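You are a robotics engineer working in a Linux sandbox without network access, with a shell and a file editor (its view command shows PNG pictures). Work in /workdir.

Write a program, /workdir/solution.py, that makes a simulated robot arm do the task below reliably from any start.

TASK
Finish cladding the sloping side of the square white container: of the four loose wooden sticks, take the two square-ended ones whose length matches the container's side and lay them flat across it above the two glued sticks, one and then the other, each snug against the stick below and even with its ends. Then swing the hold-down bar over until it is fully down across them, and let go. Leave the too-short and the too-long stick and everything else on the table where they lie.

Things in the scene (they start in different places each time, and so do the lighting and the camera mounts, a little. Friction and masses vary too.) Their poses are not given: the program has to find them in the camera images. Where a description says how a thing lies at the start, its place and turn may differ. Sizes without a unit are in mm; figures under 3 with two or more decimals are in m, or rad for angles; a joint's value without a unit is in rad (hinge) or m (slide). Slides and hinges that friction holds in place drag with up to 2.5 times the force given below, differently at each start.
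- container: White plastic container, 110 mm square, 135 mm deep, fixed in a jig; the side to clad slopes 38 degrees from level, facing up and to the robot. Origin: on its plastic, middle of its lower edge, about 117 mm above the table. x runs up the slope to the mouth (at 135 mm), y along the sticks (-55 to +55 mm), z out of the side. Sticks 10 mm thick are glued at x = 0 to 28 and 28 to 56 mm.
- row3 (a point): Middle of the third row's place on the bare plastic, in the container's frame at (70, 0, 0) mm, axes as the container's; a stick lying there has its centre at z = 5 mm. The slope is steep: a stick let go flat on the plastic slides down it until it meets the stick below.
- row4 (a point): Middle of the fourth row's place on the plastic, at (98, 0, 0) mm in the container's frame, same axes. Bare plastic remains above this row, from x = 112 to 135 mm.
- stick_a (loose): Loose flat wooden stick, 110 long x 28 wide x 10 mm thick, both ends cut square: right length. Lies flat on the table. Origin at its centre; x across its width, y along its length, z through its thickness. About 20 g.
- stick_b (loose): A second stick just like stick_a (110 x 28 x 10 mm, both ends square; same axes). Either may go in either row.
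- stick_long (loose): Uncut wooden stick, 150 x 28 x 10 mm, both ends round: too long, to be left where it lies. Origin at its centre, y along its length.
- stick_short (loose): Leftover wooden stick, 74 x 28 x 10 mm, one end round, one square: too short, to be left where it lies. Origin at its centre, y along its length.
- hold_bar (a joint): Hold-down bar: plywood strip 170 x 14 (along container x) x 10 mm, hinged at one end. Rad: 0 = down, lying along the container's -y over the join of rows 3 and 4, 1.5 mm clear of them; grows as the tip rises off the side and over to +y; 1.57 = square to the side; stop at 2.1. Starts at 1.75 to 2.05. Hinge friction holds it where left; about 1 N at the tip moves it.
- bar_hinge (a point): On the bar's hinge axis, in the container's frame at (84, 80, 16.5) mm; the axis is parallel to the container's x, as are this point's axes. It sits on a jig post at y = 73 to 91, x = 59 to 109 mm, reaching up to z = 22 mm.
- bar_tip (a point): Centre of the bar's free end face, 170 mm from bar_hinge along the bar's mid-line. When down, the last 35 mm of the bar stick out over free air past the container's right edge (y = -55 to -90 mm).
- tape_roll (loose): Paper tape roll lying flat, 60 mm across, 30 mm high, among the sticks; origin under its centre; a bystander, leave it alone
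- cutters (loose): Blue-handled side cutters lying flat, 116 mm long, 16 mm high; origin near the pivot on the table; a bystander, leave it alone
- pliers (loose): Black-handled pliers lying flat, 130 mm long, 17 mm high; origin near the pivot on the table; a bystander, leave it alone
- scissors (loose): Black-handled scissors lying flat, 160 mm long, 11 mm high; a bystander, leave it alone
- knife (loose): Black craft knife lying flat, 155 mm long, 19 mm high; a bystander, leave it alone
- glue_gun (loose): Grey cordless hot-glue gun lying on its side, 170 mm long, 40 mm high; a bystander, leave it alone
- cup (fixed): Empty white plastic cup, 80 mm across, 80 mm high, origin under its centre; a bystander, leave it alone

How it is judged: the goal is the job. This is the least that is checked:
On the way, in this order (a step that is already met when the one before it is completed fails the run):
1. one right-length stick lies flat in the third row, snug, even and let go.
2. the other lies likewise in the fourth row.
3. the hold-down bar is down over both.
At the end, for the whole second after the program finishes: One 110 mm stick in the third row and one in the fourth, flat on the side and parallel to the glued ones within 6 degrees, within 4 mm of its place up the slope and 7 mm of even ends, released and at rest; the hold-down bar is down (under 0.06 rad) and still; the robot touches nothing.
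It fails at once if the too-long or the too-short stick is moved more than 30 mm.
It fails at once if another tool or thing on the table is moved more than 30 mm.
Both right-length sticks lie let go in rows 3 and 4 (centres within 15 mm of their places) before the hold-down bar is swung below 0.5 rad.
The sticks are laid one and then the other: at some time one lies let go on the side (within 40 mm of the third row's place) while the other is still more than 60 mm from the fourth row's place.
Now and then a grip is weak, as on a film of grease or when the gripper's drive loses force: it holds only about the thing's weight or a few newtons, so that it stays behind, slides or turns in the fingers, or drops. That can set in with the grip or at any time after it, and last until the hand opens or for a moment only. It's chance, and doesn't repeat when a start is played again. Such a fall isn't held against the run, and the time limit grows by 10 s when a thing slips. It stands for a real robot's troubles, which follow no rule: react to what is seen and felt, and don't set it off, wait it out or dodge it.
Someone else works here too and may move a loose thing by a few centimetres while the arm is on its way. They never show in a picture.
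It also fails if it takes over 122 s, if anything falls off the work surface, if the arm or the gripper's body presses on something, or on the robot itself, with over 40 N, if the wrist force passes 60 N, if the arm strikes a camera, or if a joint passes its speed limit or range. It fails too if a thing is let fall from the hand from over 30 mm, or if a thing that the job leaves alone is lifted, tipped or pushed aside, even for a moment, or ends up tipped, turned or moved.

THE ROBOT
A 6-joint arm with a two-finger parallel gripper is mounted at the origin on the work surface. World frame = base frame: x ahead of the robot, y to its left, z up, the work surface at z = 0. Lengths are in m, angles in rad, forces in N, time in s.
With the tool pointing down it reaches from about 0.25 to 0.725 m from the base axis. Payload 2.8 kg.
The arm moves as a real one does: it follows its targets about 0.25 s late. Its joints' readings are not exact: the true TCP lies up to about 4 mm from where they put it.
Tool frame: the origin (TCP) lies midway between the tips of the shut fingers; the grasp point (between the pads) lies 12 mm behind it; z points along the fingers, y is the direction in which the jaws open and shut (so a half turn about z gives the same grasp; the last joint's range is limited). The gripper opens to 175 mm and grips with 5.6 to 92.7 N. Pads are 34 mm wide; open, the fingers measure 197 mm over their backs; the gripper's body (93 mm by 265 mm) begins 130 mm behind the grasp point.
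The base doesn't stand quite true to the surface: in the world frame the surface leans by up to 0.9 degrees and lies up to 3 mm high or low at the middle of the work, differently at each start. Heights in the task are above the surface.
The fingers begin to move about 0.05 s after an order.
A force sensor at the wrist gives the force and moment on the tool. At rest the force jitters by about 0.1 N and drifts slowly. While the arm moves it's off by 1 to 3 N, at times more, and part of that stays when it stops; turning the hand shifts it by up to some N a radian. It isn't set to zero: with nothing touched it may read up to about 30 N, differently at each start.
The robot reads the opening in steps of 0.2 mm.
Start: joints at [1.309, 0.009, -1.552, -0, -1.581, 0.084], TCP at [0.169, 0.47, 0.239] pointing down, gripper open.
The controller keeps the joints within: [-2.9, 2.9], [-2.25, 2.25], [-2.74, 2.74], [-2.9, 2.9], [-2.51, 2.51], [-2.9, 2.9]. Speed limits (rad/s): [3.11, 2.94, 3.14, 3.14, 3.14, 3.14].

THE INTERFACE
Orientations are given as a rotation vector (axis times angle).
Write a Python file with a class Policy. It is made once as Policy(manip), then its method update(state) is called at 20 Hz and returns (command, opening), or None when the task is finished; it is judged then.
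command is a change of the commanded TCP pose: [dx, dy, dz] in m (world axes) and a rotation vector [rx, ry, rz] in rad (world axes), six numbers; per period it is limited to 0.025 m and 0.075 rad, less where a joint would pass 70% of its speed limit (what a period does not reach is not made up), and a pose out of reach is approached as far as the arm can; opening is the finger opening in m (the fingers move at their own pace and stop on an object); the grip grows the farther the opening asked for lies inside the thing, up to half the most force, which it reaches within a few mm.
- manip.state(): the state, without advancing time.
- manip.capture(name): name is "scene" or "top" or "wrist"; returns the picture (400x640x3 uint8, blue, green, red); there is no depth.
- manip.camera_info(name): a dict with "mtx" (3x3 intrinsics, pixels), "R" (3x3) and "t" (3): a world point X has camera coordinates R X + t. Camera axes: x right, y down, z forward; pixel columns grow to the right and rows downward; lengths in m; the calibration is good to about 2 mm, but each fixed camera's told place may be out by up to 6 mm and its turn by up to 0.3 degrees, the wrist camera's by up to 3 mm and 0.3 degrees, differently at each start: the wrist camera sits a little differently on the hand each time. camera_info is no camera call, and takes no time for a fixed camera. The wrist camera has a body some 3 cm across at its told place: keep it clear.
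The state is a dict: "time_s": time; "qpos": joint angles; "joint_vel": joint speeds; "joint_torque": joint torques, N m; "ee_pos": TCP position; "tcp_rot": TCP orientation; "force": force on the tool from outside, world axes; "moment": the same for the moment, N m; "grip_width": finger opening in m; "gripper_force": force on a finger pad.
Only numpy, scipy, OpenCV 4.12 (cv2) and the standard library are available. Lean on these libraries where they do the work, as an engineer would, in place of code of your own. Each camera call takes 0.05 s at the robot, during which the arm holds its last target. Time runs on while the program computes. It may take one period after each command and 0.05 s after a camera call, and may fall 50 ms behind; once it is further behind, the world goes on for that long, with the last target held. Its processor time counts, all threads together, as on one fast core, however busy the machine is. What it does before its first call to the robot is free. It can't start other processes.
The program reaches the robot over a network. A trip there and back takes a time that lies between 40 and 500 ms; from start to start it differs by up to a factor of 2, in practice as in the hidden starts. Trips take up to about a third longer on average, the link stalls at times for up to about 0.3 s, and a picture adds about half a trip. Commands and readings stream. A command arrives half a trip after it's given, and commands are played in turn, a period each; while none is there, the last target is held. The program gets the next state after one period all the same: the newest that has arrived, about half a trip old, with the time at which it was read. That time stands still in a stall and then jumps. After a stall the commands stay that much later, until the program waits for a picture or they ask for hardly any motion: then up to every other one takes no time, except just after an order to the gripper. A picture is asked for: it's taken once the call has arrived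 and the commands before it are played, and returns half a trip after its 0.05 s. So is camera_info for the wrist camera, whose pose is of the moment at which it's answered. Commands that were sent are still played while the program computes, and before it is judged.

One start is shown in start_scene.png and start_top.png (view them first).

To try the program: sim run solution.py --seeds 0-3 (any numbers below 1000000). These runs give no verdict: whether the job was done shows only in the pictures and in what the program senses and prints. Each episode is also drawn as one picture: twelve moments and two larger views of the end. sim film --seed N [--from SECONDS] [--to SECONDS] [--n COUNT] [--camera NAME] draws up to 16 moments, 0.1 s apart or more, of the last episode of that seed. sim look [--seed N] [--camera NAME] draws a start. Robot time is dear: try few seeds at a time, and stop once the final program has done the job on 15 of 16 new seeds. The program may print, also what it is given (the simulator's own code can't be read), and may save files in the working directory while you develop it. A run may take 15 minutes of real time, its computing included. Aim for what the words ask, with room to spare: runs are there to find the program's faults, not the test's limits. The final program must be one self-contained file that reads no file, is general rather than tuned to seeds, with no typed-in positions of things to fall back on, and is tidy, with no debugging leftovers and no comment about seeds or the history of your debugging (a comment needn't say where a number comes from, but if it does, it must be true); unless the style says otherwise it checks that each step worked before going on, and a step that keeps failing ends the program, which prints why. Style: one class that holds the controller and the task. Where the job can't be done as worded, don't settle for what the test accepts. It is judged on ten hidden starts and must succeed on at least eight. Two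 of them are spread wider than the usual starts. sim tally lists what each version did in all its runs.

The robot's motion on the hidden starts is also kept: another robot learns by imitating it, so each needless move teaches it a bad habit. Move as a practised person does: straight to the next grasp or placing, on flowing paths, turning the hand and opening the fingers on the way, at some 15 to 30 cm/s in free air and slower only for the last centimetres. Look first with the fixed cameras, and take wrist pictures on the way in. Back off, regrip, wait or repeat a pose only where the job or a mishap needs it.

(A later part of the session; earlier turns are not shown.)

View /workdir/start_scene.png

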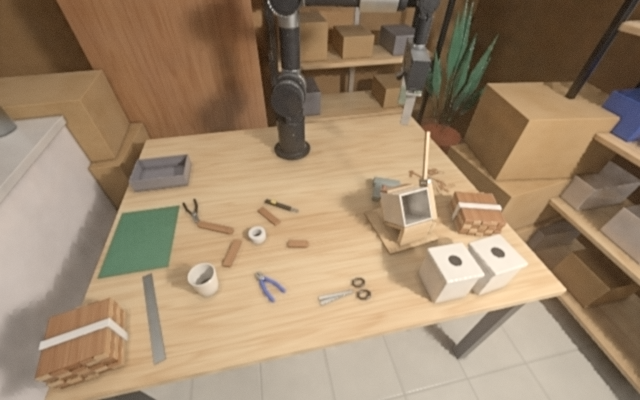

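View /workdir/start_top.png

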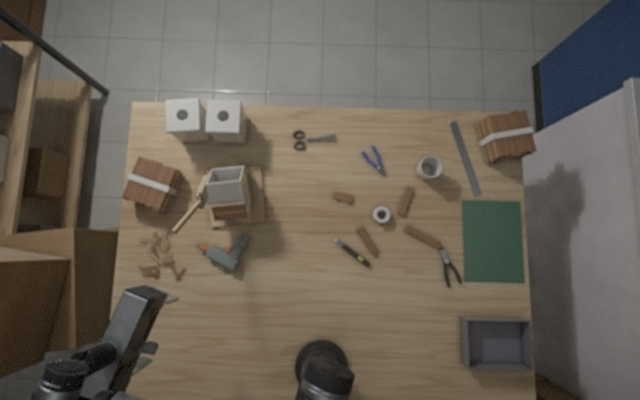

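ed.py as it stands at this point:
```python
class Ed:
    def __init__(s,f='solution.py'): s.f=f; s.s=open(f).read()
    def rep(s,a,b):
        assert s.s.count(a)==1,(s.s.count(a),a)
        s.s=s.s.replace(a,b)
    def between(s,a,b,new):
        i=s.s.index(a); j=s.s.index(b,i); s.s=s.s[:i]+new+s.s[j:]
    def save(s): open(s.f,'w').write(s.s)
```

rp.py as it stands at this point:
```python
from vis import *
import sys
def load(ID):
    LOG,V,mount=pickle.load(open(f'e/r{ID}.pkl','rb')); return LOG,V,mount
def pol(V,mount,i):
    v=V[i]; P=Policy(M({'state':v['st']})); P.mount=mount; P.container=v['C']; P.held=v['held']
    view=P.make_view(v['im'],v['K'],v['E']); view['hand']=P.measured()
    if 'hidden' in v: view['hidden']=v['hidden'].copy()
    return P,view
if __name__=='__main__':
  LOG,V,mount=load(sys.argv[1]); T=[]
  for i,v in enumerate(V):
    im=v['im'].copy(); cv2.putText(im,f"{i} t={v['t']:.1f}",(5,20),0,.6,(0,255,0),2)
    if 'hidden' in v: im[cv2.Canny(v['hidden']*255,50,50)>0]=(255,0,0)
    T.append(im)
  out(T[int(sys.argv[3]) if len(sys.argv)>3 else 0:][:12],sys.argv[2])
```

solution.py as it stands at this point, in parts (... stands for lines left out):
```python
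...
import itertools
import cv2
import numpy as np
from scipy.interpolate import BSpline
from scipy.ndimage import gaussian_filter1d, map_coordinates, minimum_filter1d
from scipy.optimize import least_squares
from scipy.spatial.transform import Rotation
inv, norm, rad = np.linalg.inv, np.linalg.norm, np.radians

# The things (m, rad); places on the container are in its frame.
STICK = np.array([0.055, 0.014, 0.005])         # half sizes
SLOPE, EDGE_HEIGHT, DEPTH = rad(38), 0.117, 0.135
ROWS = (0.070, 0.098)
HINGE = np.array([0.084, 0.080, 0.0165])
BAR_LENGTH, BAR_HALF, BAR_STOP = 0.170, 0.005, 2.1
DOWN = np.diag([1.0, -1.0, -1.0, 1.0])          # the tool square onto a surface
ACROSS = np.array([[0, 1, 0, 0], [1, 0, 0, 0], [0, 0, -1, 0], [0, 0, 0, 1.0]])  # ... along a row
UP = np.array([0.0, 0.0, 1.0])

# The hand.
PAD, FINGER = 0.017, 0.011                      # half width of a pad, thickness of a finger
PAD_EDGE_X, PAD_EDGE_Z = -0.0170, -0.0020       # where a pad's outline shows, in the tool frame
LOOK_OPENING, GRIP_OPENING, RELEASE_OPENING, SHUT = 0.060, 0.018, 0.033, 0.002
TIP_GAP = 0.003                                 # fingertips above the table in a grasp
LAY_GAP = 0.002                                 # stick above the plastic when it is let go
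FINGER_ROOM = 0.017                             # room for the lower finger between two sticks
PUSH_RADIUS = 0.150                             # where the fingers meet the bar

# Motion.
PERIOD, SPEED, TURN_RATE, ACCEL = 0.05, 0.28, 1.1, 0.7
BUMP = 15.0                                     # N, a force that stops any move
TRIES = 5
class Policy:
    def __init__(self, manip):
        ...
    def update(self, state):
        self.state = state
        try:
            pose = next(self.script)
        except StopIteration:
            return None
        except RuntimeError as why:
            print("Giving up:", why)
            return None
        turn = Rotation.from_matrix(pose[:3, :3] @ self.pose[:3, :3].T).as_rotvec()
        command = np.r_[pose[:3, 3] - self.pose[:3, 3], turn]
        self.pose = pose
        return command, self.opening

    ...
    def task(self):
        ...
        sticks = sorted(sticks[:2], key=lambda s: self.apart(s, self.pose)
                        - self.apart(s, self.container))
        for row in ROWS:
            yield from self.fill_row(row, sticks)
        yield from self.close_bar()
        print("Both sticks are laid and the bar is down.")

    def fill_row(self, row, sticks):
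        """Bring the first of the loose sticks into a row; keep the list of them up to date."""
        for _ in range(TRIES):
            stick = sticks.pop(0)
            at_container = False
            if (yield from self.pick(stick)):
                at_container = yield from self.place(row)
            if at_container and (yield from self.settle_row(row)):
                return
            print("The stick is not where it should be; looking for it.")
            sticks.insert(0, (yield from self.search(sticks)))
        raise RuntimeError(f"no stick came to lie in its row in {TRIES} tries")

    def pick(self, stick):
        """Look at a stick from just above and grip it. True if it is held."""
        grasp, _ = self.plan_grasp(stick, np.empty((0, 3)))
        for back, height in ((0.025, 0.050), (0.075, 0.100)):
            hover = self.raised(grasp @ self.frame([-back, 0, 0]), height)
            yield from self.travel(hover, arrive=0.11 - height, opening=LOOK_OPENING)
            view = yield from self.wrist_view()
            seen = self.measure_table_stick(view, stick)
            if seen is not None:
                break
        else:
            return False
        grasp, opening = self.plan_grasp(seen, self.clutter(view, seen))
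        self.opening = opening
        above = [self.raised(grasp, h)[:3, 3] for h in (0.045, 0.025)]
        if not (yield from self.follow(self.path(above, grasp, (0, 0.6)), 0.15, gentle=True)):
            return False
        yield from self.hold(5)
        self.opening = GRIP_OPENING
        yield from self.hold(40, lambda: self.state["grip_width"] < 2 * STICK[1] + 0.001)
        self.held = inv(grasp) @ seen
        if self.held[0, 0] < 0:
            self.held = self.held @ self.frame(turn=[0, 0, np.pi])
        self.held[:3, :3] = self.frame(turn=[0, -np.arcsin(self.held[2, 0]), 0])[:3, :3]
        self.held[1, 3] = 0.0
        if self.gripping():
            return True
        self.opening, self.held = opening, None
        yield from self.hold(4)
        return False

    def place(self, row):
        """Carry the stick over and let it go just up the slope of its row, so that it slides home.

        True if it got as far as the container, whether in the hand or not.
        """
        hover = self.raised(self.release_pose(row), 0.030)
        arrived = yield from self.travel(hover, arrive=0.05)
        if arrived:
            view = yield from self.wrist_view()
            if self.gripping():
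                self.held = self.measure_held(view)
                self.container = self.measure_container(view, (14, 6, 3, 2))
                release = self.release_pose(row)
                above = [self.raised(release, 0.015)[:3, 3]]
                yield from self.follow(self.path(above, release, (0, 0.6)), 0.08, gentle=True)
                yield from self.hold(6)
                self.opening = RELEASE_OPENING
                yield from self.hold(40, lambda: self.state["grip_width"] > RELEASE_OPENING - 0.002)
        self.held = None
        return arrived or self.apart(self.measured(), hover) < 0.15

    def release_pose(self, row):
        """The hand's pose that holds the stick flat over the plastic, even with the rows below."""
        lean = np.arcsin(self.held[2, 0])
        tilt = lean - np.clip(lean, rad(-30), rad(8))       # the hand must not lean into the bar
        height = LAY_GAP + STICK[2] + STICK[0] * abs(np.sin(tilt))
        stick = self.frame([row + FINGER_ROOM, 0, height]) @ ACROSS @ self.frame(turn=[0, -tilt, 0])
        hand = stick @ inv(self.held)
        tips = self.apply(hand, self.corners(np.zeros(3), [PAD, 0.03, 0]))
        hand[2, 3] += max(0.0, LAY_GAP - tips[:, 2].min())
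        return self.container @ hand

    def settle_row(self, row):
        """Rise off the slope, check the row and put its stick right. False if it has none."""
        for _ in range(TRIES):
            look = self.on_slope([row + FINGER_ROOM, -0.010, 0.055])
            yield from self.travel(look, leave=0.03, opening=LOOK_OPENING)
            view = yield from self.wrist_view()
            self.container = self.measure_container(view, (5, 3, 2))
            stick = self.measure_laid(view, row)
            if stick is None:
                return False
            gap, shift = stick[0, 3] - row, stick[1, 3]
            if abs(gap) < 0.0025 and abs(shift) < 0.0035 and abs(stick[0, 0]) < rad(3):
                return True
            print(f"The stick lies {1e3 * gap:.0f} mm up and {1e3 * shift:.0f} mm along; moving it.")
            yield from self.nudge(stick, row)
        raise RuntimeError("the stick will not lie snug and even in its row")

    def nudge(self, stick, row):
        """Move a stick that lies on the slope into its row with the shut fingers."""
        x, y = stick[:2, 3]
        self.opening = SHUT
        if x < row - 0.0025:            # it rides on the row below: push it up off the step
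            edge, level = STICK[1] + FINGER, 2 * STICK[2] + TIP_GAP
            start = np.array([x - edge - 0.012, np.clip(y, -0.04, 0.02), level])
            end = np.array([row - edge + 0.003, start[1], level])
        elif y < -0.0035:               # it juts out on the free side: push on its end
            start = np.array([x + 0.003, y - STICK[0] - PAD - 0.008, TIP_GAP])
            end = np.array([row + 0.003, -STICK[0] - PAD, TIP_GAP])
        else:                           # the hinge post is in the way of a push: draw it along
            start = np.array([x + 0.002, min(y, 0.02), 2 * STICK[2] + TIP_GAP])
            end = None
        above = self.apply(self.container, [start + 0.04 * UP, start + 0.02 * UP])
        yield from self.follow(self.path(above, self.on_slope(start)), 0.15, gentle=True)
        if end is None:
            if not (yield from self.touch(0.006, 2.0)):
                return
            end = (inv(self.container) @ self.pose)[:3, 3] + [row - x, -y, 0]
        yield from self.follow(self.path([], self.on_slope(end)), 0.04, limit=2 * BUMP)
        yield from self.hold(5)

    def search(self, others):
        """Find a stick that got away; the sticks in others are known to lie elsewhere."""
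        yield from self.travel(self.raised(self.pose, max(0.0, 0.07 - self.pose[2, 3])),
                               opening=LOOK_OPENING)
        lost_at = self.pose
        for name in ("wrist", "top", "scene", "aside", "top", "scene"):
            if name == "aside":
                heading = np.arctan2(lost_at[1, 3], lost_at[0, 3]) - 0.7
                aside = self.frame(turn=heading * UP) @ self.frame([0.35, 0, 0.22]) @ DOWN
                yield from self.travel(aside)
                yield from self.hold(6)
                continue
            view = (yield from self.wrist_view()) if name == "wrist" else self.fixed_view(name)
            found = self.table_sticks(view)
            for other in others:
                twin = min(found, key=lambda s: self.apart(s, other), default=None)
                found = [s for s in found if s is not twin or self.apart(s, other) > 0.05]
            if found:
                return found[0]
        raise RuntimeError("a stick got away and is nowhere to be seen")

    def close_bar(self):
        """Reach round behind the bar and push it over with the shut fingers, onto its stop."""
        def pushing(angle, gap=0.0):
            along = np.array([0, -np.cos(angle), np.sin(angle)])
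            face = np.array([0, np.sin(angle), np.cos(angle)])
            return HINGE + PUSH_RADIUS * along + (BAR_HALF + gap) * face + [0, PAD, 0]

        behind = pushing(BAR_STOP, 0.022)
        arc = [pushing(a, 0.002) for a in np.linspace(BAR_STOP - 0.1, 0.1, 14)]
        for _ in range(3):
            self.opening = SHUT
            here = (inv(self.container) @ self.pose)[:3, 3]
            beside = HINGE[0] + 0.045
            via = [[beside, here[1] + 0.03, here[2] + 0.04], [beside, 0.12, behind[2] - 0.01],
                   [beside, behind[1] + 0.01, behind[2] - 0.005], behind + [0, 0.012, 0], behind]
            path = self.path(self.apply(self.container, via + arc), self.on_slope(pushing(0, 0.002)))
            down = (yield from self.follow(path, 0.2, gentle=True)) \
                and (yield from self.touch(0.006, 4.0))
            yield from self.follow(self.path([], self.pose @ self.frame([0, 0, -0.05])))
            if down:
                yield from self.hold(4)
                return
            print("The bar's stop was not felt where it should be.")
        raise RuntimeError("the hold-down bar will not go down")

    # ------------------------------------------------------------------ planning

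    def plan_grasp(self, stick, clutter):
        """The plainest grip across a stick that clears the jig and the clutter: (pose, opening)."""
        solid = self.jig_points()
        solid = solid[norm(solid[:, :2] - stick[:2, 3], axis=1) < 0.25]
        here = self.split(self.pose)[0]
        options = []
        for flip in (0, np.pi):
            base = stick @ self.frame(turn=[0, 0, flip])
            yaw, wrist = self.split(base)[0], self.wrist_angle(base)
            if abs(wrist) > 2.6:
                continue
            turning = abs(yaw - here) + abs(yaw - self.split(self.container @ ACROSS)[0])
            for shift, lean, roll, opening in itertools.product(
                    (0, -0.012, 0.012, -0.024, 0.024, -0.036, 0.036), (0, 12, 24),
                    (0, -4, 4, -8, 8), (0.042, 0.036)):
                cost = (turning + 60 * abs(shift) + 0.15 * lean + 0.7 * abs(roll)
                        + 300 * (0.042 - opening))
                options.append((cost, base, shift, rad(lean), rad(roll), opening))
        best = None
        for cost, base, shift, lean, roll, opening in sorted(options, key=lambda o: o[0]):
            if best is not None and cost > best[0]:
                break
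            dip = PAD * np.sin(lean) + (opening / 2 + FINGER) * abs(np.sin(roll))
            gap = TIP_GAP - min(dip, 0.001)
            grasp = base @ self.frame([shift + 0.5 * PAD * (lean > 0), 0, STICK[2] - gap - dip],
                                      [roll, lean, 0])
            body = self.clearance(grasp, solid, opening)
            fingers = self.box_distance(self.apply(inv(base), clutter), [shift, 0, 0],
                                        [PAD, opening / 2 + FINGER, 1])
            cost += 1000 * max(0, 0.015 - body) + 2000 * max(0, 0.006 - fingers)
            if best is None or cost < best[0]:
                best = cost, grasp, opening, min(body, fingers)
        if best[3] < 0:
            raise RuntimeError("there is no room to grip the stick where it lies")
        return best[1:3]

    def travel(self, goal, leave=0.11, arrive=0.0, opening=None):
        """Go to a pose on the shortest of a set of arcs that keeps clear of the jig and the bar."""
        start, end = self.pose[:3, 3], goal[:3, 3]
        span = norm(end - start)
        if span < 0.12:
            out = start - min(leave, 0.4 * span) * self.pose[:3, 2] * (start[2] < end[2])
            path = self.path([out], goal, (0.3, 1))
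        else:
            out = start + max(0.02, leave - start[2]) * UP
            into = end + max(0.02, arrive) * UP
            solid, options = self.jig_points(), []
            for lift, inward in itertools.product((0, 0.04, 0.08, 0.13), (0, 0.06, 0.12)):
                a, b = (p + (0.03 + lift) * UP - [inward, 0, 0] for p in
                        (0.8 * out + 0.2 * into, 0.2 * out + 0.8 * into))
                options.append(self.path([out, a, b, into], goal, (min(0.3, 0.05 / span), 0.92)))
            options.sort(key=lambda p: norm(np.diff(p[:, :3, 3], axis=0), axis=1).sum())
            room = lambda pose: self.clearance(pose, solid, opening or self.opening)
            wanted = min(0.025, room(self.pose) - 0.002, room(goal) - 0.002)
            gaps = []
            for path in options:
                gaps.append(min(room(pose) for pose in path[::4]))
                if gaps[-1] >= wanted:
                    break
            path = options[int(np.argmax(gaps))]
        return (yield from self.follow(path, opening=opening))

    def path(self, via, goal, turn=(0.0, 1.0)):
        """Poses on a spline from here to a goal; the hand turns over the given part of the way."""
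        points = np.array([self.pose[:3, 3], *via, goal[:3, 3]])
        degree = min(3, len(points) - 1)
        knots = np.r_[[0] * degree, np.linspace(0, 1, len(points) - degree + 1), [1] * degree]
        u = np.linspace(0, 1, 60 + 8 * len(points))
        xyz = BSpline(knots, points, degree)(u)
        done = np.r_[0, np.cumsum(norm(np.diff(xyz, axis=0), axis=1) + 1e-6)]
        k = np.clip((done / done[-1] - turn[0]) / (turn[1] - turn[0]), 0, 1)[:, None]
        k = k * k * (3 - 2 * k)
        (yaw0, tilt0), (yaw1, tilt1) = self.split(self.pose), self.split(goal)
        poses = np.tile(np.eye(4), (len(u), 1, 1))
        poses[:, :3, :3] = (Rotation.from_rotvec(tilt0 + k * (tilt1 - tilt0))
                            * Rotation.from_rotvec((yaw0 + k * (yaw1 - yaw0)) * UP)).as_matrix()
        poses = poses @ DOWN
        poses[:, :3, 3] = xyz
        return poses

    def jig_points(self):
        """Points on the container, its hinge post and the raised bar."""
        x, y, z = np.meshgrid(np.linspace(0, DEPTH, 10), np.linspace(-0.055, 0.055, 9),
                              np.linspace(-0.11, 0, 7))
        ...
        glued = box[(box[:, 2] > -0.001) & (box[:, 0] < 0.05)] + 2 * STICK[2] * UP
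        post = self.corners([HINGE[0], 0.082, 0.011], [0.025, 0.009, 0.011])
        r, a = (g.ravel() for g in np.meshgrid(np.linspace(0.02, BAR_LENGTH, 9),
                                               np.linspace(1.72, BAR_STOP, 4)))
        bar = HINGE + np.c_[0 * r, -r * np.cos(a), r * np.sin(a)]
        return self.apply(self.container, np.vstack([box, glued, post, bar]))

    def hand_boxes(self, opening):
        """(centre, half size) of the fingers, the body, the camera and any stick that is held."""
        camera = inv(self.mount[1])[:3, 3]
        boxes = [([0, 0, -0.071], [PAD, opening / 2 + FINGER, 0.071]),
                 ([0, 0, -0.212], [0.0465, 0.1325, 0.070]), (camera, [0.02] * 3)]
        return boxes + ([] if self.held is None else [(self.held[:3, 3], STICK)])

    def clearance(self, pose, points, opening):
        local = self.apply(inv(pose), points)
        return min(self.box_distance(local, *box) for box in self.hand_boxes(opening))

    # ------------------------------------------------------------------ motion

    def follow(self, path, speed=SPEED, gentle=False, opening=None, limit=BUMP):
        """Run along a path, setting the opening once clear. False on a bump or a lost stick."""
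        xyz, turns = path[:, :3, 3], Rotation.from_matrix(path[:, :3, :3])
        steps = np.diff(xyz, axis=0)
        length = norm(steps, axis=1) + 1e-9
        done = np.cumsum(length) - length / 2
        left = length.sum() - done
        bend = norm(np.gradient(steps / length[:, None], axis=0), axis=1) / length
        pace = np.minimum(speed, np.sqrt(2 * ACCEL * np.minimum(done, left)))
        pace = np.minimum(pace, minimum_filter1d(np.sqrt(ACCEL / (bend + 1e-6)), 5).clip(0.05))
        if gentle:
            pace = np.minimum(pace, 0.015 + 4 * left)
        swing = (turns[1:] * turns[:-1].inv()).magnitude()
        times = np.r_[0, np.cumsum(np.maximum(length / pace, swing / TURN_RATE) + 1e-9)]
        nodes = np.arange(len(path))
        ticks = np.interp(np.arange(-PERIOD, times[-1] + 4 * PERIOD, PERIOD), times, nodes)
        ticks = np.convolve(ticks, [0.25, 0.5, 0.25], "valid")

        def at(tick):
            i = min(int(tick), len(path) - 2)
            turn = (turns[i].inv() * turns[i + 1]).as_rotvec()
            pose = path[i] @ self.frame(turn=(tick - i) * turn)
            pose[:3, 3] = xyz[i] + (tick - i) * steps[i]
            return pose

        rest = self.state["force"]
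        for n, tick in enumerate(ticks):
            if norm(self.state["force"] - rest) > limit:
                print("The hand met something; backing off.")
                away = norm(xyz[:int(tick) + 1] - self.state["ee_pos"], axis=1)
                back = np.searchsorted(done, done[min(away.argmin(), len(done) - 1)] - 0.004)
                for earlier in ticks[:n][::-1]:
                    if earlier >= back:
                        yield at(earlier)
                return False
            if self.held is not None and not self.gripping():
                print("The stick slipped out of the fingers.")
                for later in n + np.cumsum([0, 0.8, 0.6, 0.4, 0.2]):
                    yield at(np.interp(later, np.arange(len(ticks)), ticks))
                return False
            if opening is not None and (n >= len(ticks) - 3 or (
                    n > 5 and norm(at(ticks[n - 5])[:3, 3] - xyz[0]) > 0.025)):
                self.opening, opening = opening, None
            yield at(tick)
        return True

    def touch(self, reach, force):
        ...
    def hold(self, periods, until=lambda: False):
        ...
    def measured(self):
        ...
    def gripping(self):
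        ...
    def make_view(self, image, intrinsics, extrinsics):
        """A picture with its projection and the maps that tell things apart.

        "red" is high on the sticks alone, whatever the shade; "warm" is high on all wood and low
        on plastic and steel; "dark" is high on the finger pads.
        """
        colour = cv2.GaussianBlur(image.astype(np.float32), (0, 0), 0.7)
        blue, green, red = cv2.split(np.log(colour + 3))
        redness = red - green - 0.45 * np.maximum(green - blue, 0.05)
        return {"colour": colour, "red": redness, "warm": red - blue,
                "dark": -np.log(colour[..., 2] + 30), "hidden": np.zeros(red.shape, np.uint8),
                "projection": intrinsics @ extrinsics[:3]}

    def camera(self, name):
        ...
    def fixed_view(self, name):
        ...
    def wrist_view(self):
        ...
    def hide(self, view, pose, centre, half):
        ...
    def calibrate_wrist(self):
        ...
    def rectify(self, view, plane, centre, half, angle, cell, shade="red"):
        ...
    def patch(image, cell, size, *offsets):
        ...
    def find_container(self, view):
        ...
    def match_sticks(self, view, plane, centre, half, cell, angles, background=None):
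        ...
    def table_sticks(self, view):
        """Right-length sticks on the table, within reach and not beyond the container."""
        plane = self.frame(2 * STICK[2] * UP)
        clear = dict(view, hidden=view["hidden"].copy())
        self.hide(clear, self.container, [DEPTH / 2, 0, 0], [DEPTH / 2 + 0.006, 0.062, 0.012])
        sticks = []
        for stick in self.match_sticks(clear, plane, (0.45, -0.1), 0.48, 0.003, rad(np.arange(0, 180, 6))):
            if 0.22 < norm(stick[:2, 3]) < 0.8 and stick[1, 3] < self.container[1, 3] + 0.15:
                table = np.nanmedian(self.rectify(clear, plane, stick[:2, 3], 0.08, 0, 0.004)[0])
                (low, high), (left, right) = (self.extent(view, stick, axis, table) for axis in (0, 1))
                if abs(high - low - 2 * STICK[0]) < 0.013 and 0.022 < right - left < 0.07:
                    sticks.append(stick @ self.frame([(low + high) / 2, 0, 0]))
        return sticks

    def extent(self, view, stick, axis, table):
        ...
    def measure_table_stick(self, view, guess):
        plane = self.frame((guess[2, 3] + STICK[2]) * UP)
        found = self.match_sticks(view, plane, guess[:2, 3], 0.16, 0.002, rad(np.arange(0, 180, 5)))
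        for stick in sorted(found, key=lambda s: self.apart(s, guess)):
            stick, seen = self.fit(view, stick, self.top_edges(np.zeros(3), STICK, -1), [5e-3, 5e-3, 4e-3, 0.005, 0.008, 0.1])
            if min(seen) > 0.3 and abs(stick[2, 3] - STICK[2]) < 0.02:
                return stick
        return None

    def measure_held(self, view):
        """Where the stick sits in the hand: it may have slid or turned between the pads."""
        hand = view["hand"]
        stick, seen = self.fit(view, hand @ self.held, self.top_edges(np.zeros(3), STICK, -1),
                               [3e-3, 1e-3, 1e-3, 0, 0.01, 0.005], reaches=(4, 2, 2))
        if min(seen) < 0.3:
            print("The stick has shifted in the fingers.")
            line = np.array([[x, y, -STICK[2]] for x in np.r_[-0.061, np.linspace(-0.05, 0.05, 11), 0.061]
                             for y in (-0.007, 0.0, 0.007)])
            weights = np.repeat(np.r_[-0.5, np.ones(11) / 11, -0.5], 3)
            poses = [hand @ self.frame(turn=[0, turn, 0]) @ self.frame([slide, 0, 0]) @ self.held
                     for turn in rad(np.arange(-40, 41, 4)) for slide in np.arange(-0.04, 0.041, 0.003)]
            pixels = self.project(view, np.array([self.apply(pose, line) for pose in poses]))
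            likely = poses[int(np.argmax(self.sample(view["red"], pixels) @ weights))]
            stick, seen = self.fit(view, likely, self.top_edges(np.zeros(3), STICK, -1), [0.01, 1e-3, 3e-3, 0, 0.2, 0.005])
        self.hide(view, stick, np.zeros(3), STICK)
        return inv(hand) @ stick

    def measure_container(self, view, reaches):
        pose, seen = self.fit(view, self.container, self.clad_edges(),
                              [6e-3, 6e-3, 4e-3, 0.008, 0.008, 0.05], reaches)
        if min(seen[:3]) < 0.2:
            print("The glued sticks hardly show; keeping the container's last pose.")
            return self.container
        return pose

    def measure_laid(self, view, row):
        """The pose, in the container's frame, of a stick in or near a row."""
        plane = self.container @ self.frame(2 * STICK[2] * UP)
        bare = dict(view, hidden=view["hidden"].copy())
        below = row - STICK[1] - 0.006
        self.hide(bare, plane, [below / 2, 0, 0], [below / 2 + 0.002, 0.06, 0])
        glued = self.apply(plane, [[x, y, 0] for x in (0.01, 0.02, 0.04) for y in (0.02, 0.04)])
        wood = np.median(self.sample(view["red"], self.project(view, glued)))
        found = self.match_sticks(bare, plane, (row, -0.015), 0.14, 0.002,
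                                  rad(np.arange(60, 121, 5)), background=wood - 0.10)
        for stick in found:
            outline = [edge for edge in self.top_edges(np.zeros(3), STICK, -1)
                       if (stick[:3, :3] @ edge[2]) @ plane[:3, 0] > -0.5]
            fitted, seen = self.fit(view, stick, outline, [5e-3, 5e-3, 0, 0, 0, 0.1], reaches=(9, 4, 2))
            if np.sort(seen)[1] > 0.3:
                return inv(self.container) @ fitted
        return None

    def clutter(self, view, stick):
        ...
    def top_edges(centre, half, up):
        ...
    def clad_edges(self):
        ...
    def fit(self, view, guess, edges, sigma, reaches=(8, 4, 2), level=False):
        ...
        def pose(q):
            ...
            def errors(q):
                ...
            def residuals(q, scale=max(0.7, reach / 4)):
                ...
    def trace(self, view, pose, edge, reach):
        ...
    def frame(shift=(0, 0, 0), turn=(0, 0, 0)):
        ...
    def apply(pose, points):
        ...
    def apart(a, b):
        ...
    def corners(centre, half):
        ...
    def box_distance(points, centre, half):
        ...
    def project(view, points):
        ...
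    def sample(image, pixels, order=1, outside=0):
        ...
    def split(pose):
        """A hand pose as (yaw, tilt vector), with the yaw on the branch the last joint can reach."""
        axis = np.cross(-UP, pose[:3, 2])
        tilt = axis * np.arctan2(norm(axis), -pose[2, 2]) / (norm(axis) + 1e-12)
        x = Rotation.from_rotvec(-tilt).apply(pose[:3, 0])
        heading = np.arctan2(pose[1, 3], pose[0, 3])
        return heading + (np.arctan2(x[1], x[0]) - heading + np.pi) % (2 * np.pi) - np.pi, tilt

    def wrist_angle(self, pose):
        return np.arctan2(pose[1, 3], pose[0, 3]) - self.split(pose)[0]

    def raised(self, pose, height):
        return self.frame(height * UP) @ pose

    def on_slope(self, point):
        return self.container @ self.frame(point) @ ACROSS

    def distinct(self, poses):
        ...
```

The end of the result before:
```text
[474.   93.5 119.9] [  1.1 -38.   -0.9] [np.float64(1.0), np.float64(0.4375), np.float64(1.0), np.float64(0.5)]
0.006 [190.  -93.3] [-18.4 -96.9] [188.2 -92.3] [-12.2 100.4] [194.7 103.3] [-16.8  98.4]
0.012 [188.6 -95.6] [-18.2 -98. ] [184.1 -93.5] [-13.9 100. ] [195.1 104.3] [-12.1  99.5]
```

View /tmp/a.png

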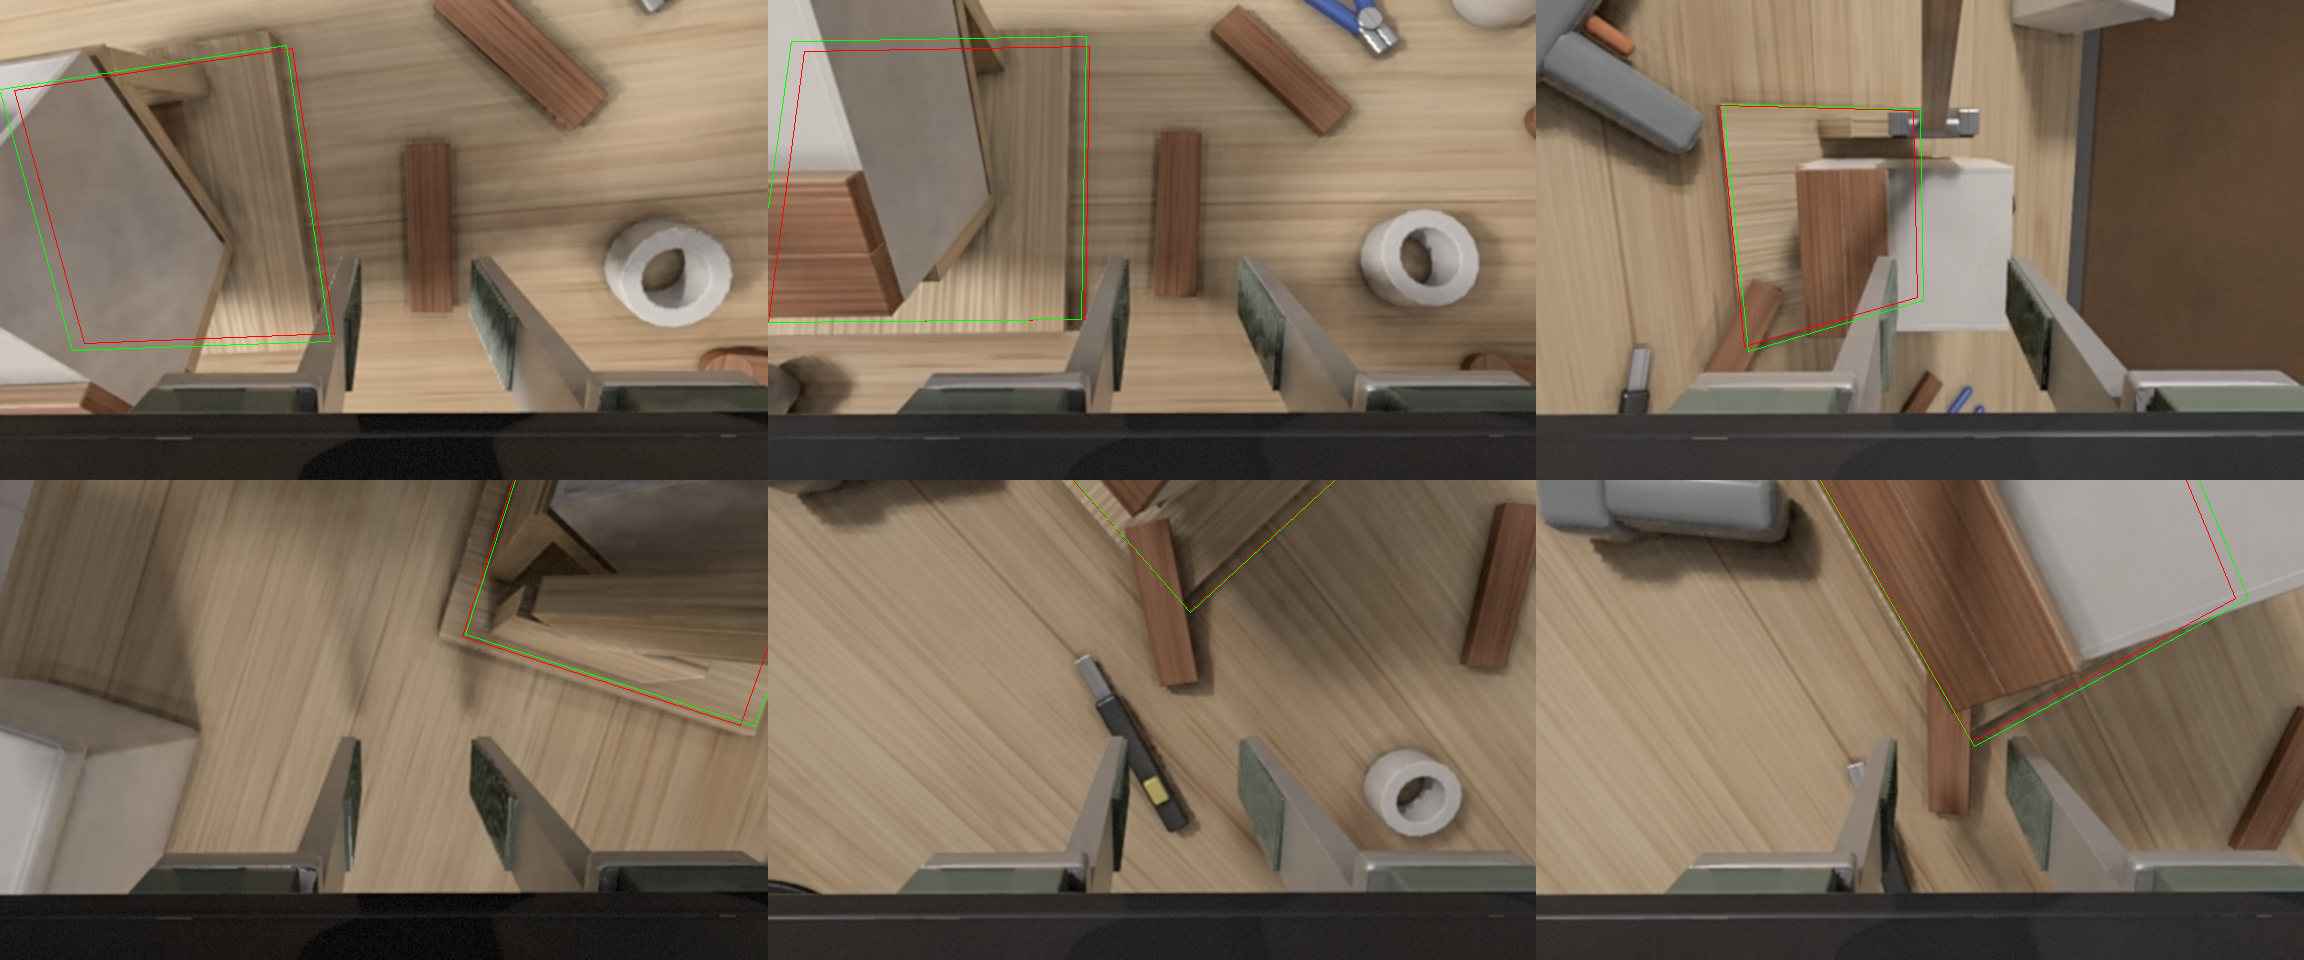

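```bash
cd /workdir; python3 - <<'E'
from ed import Ed
e=Ed()
e.rep('''DOWN = np.diag''','''PLATE_MIDDLE, PLATE_HALF, PLATE_TOP = (0.087, 0.0), (0.103, 0.099), 0.012   # the jig's foot, level
DOWN = np.diag''')
e.rep("TIP_GAP = 0.003 ","TIP_GAP = 0.002 ")
e.rep("TRIES = 5","TRIES = 6")
e.between("    def fill_row","    def release_pose",'''    def fill_row(self, row, sticks):
        """Bring the first of the loose sticks into a row, fetching it again if it gets away."""
        stick = sticks.pop(0)
        for _ in range(TRIES):
            stick = yield from self.pick(stick)
            if self.held is not None:
                yield from self.place(row)
                if self.apart(self.measured(), self.on_slope([row, 0, 0])) < 0.16:
                    if (yield from self.settle_row(row)):
                        return
            if stick is None or self.apart(self.measured(), stick) > 0.1:
                print("The stick is not where it should be; looking for it.")
                stick = yield from self.search(sticks)
        raise RuntimeError(f"no stick came to lie in its row in {TRIES} tries")

    def pick(self, stick):
        """Look at a stick from just above and grip it. Returns where it was seen, if it was."""
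        grasp, _ = self.plan_grasp(stick, np.empty((0, 3)))
        for back, height in ((0.025, 0.050), (0.075, 0.100)):
            hover = self.raised(grasp @ self.frame([-back, 0, 0]), height)
            yield from self.travel(hover, (0.12 - height) * UP, LOOK_OPENING)
            view = yield from self.wrist_view()
            seen = self.measure_table_stick(view, stick)
            if seen is not None:
                break
        else:
            return None
        grasp, opening = self.plan_grasp(seen, self.clutter(view, seen))
        if self.clearance(grasp, self.jig_points(), opening) < 0.002:
            raise RuntimeError("the stick lies too close to the jig for the hand")
        self.opening = opening
        above = [self.raised(grasp, h)[:3, 3] for h in (0.045, 0.025)]
        if (yield from self.follow(self.path(above, grasp, (0, 0.6)), 0.15, gentle=True)):
            yield from self.hold(5)
            self.opening = GRIP_OPENING
            yield from self.hold(30, lambda: self.state["grip_width"] < 2 * STICK[1] + 0.001)
            if self.gripping():
                held = inv(grasp) @ seen
                self.held = self.frame(held[:3, 3] * [1, 0, 1], [0, np.arcsin(held[0, 2]), 0])
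                return seen
            self.opening = opening
            yield from self.hold(4)
        print("The fingers did not get hold of the stick.")
        return seen

    def place(self, row):
        """Carry the stick over and let it go just up the slope of its row, so that it slides home."""
        aside = -self.container[:3, 1]
        for height in (0.040, 0.085):
            hover = self.frame(0.012 * aside + height * UP) @ self.release_pose(row)
            yield from self.travel(hover, 0.06 * aside + 0.015 * UP)
            if self.gripping():
                view = yield from self.wrist_view()
            if not self.gripping():
                self.held, self.opening = None, RELEASE_OPENING
                return
            self.held = self.measure_held(view)
            if self.measure_container(view):
                break
        else:
            raise RuntimeError("the wrist camera cannot make out the glued sticks")
        release = self.release_pose(row)
        above = [self.raised(release, h)[:3, 3] for h in (0.030, 0.015)]
        yield from self.follow(self.path(above, release, (0, 0.6)), 0.1, gentle=True)
        yield from self.hold(5)
        self.held, self.opening = None, RELEASE_OPENING
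        yield from self.hold(30, lambda: self.state["grip_width"] > RELEASE_OPENING - 0.002)

''')
e.between('''        for _ in range(TRIES):
            look =''','''            stick = self.measure_laid''','''        height = 0.055
        for _ in range(TRIES):
            look = self.on_slope([row + FINGER_ROOM, -0.005, height])
            yield from self.travel(look, opening=LOOK_OPENING)
            view = yield from self.wrist_view()
            if not self.measure_container(view):
                height += 0.02
                continue
''')
e.rep("abs(shift) < 0.0035","abs(shift) < 0.004")
e.rep("self.opening = SHUT\n        if x <","self.opening, gap = SHUT, 0.003\n        if x <")
e.rep("2 * STICK[2] + TIP_GAP\n","2 * STICK[2] + gap\n")
e.rep("0.008, TIP_GAP])","0.008, gap])");e.rep("PAD, TIP_GAP])","PAD, gap])");e.rep("2 * STICK[2] + TIP_GAP])","2 * STICK[2] + gap])")
e.between("    def search","            found = self.table_sticks",'''    def search(self, others):
        """Find a stick that got away; the sticks in others are known to lie elsewhere."""
        for attempt, name in enumerate(("top", "scene", "top", "scene")):
            if attempt == 2:            # the arm may hide it
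                heading = np.arctan2(self.pose[1, 3], self.pose[0, 3])
                heading += 0.7 if heading < -0.2 else -0.7
                yield from self.travel(self.frame(turn=heading * UP) @ self.frame([0.33, 0, 0.22]) @ DOWN)
                yield from self.hold(6)
            view = self.fixed_view(name)
''')
e.between("    def plan_grasp","    def path(",'''    def plan_grasp(self, stick, clutter):
        """The plainest grip across a stick that clears the jig and the clutter: (pose, opening)."""
        solid = self.jig_points()
        table = stick[2, 3] - self.resting(stick)[2, 3]
        yaws = [self.split(pose)[0] for pose in (self.pose, self.container @ ACROSS)]
        options = []
        for base in (stick, stick @ self.frame(turn=np.pi * UP)):
            yaw = self.split(base)[0]
            if abs(yaw - np.arctan2(stick[1, 3], stick[0, 3])) > 2.6:       # the last joint's range
                continue
            for shift, lean, opening in itertools.product(
                    0.011 * np.arange(-4, 5), rad([0, 8, 16, 24]), (0.042, 0.036)):
                cost = (sum(abs(yaw - other) for other in yaws) + 80 * abs(shift) + 20 * lean
                        + 300 * (0.042 - opening))
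                options.append((cost, base, shift, lean, opening))
        best = None
        for cost, base, shift, lean, opening in sorted(options, key=lambda o: o[0]):
            if best is not None and cost > best[0]:
                break
            half = [PAD, opening / 2 + FINGER, 0]
            drop = STICK[2] - TIP_GAP - PAD * np.sin(lean) + 0.001 * (lean > 0)
            grasp = base @ self.frame([shift + 0.5 * PAD * (lean > 0), 0, drop], [0, lean, 0])
            tips = self.apply(grasp, self.corners(np.zeros(3), half))
            lift = max(0.0, (table + PLATE_TOP * self.on_plate(tips, 0.004) + 0.001 - tips[:, 2]).max())
            grasp = self.raised(grasp, lift)
            body = self.clearance(grasp, solid, opening)
            fingers = self.box_distance(self.apply(inv(base), clutter), [shift, 0, 0], half + UP)
            cost += 600 * max(0, 0.015 - body) + 2000 * (max(0, 0.006 - fingers) + lift)
            if best is None or cost < best[0]:
                best = cost, grasp, opening, fingers
        if best[3] < -0.001:
            raise RuntimeError("other things leave the fingers no room beside the stick")
        return best[1:3]

    def on_plate(self, points, margin=0.0):
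        level = self.container @ self.frame(turn=[0, SLOPE, 0])
        offset = self.apply(inv(level), points)[:, :2] - PLATE_MIDDLE
        return (abs(offset) < np.add(PLATE_HALF, margin)).all(axis=1)

    def resting(self, stick):
        """How a stick at this place and heading lies: on the table, or on or against the jig's foot."""
        pose = self.frame(stick[:3, 3] * [1, 1, 0] + STICK[2] * UP,
                          np.arctan2(stick[1, 0], stick[0, 0]) * UP) @ DOWN
        along = np.linspace(-STICK[0], STICK[0], 23)
        borne = along[self.on_plate(self.apply(pose, along[:, None] * [1, 0, 0]), 0.005)]
        if len(borne) < 3 or np.ptp(borne) > STICK[0] + 0.005:
            return self.raised(pose, PLATE_TOP * (len(borne) >= 3))
        edge = borne[abs(borne).argmin()]
        rise = PLATE_TOP / (STICK[0] + abs(edge))
        return self.raised(pose, rise * STICK[0]) @ self.frame(turn=[0, rise * np.sign(borne.mean()), 0])

    def travel(self, goal, approach=0.03 * UP, opening=None):
        """Go to a pose on the shortest of a set of arcs that keeps clear of the jig and the bar.

        The arc leaves upwards and comes in from the goal's place plus approach.
        """
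        start, end = self.pose[:3, 3], goal[:3, 3]
        span = norm(end - start)
        if span < 0.12:
            out = start - self.pose[:3, 2] * np.clip((start - end) @ self.pose[:3, 2], 0, 0.04)
            return (yield from self.follow(self.path([out], goal, (0.3, 1)), opening=opening))
        out, into = start + max(0.01, 0.12 - start[2]) * UP, end + approach
        middle = np.array([0.7 * out + 0.3 * into, 0.3 * out + 0.7 * into])
        options = [self.path([out, *(middle + [-inward, 0, lift]), into], goal,
                             (min(0.3, 0.05 / span), 0.92))
                   for lift in (0.01, 0.04, 0.08, 0.13) for inward in (0, 0.06, 0.12)]
        options.sort(key=lambda p: norm(np.diff(p[:, :3, 3], axis=0), axis=1).sum())
        solid, spare = self.jig_points(), []
        for path in options:
            poses = np.r_[path[::3], path[-1:]]
            room = np.array([self.clearance(pose, solid, opening or self.opening) for pose in poses])
            wanted = np.minimum(*(room[i] - 0.004 + 0.08 * norm(poses[:, :3, 3] - poses[i, :3, 3], axis=1)
                                  for i in (0, -1)))
            spare.append((room - np.minimum(wanted, 0.03)).min())
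            if spare[-1] >= 0:
                break
        return (yield from self.follow(options[int(np.argmax(spare))], opening=opening))

''')
e.between("    def hand_boxes","    # ------------------------------------------------------------------ motion",'''    def clearance(self, pose, points, opening):
        """Room between points and the fingers, their slides, the body, the camera and a held stick."""
        boxes = [([0, 0, -0.071], [PAD, opening / 2 + FINGER, 0.071]),
                 ([0, 0, -0.152], [0.028, opening / 2 + 0.066, 0.010]),
                 ([0, 0, -0.219], [0.033, 0.1325, 0.061]),
                 ([-0.015, 0, -0.219], [0.048, 0.03, 0.061]),
                 (inv(self.mount[1])[:3, 3], [0.02] * 3)]
        local = self.apply(inv(pose), points)
        room = min(self.box_distance(local, *box) for box in boxes)
        if self.held is None:
            return room
        return min(room, self.box_distance(self.apply(inv(self.held), local), 0, STICK))

''')
e.rep('''        rest = self.state["force"]
        for n, tick in enumerate(ticks):
''','''        rest = self.state["force"]
        for n, tick in enumerate(ticks):
            if n < 20 and norm(self.state["ee_pos"] - xyz[0]) < 0.008:
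                rest = self.state["force"]      # a contact that is being left is no bump
''')
e.rep("if min(seen) < 0.3:\n            print(\"The stick has","if min(seen[:2]) < 0.4:\n            print(\"The stick has")
e.between("    def measure_container","    def measure_laid",'''    def measure_container(self, view):
        """Update the container's pose from a wrist picture. False if its edges are not found."""
        edges = self.clad_edges()
        rough, _ = self.fit(view, self.container, edges[:3], [0.012, 0.012, 4e-3, 0, 0, 0.05], (26, 10, 4))
        pose, seen = self.fit(view, rough, edges, [6e-3, 6e-3, 3e-3, 0.008, 0.008, 0.05], (4, 2, 2))
        if min(seen[:3]) > 0.2:
            self.container = pose
        return min(seen[:3]) > 0.2

''')
e.between("        for stick in sorted(found, key=lambda s: self.apart(s, guess)):","        return None\n\n    def measure_held",'''        for stick in sorted(found, key=lambda s: self.apart(s, guess)):
            stick, seen = self.fit(view, self.resting(stick), self.top_edges(np.zeros(3), STICK, -1),
                                   [5e-3, 5e-3, 5e-3, 0.005, 0.008, 0.1])
            if min(seen) > 0.3 and self.apart(stick, guess) < 0.09 \\
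                    and self.apart(stick, self.resting(stick)) < 0.02:
                return stick
''')
e.rep("sticks.append(stick @ self.frame([(low + high) / 2, 0, 0]))","sticks.append(self.resting(stick @ self.frame([(low + high) / 2, 0, 0])))")
e.between("    def wrist_angle","    def raised","")
e.save()
d=Ed('devtail.py')
d.between("    def measure_container","    def measure_laid","""    def measure_container(s,v):
        C=s.container; r=super().measure_container(v); print('  dC',r,_s(inv(C)@s.container),s.seen); return r
""");d.save()
E
cat > t6.py <<'E'
from rp import *
import sys
for ID in sys.argv[1:]:
  LOG,V,mount=load(ID)
  for i,w in enumerate(V):
    if 'hidden' not in w: continue
    P,v=pol(V,mount,i); loc=(inv(P.container)@v['hand'])
    if loc[2,2]<-.9 and abs(loc[1,3])<.05:
        h=show(P.measure_held(v)) if P.held is not None else ''
        ok=P.measure_container(v); L=[P.measure_laid(v,r) for r in ROWS] if P.held is None else []
        print(ID,i,ok,show(P.container),h,[l is not None and l[:2,3]*1e3 for l in L])
E
python3 t6.py 12385 3102; sed -i 's/np.log(colour + 3)/np.log(colour + 10)/' solution.py;  python3 t6.py 12385 3102; sed -i 's/np.log(colour + 10)/np.log(colour + 3)/' solution.py
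```

```text
The stick has shifted in the fingers.
12385 3 False [551.8 293.8 117. ] [ 10.8 -38.    0. ] [ 2.9 -0.3 -0. ] [  0.  -32.9  -0. ] []
12385 4 False [551.8 293.8 117. ] [ 10.8 -38.    0. ]  [array([69.4, -4.6]), False]
12385 5 False [551.8 293.8 117. ] [ 10.8 -38.    0. ]  [array([69.5, -0.1]), False]
The stick has shifted in the fingers.
12385 7 False [551.8 293.8 117. ] [ 10.8 -38.    0. ] [ 2.8  0.  -0.6] [ -0. -32.   0.] []
12385 8 True [556.5 278.3 114.8] [ 13.4 -37.9  -1.6]  [array([97.1,  7.9]), array([97.1,  7.9])]
12385 9 True [556.8 279.3 114.9] [ 13.  -37.9  -1.4]  [array([96.9, 11.4]), array([97. , 11.4])]
The stick has shifted in the fingers.
3102 3 True [475.2 239.9 117.9] [-11.6 -38.    0.3] [-1. -0. -2.] [-0.  0.  0.] []
3102 4 True [474.3 239.  119.7] [-11.7 -38.    0.3]  [array([69.4,  0.4]), False]
The stick has shifted in the fingers.
3102 6 True [475.3 239.4 117.4] [-11.7 -38.    0.2] [5.1 0.  1.7] [  0. -40.  -0.] []
3102 7 True [475.1 238.9 118.8] [-11.8 -38.    0.4]  [array([97.3, -0.7]), array([97.3, -0.7])]
The stick has shifted in the fingers.
12385 3 False [551.8 293.8 117. ] [ 10.8 -38.    0. ] [ 2.8 -0.2 -0.2] [  0.  -34.3  -0. ] []
12385 4 False [551.8 293.8 117. ] [ 10.8 -38.    0. ]  [array([69.4, -4.6]), False]
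12385 5 False [551.8 293.8 117. ] [ 10.8 -38.    0. ]  [array([69.5, -0.1]), False]
The stick has shifted in the fingers.
12385 7 False [551.8 293.8 117. ] [ 10.8 -38.    0. ] [ 2.8  0.  -0.6] [ -0. -32.   0.] []
12385 8 True [556.5 278.3 114.8] [ 13.5 -37.9  -1.6]  [array([97.1,  7.9]), array([97.1,  7.9])]
12385 9 True [556.8 279.4 114.9] [ 12.9 -37.9  -1.3]  [array([96.9, 11.6]), array([96.9, 11.6])]
The stick has shifted in the fingers.
3102 3 True [475.2 239.9 117.8] [-11.6 -38.    0.3] [-1. -0. -2.] [-0.  0.  0.] []
3102 4 True [474.3 239.  119.7] [-11.7 -38.    0.3]  [array([69.4,  0.4]), False]
The stick has shifted in the fingers.
3102 6 True [475.3 239.4 117.4] [-11.8 -38.    0.3] [5.1 0.  1.7] [  0. -40.  -0.] []
3102 7 True [475.1 238.9 118.7] [-11.8 -38.    0.4]  [array([97.3, -0.7]), array([97.3, -0.7])]
```

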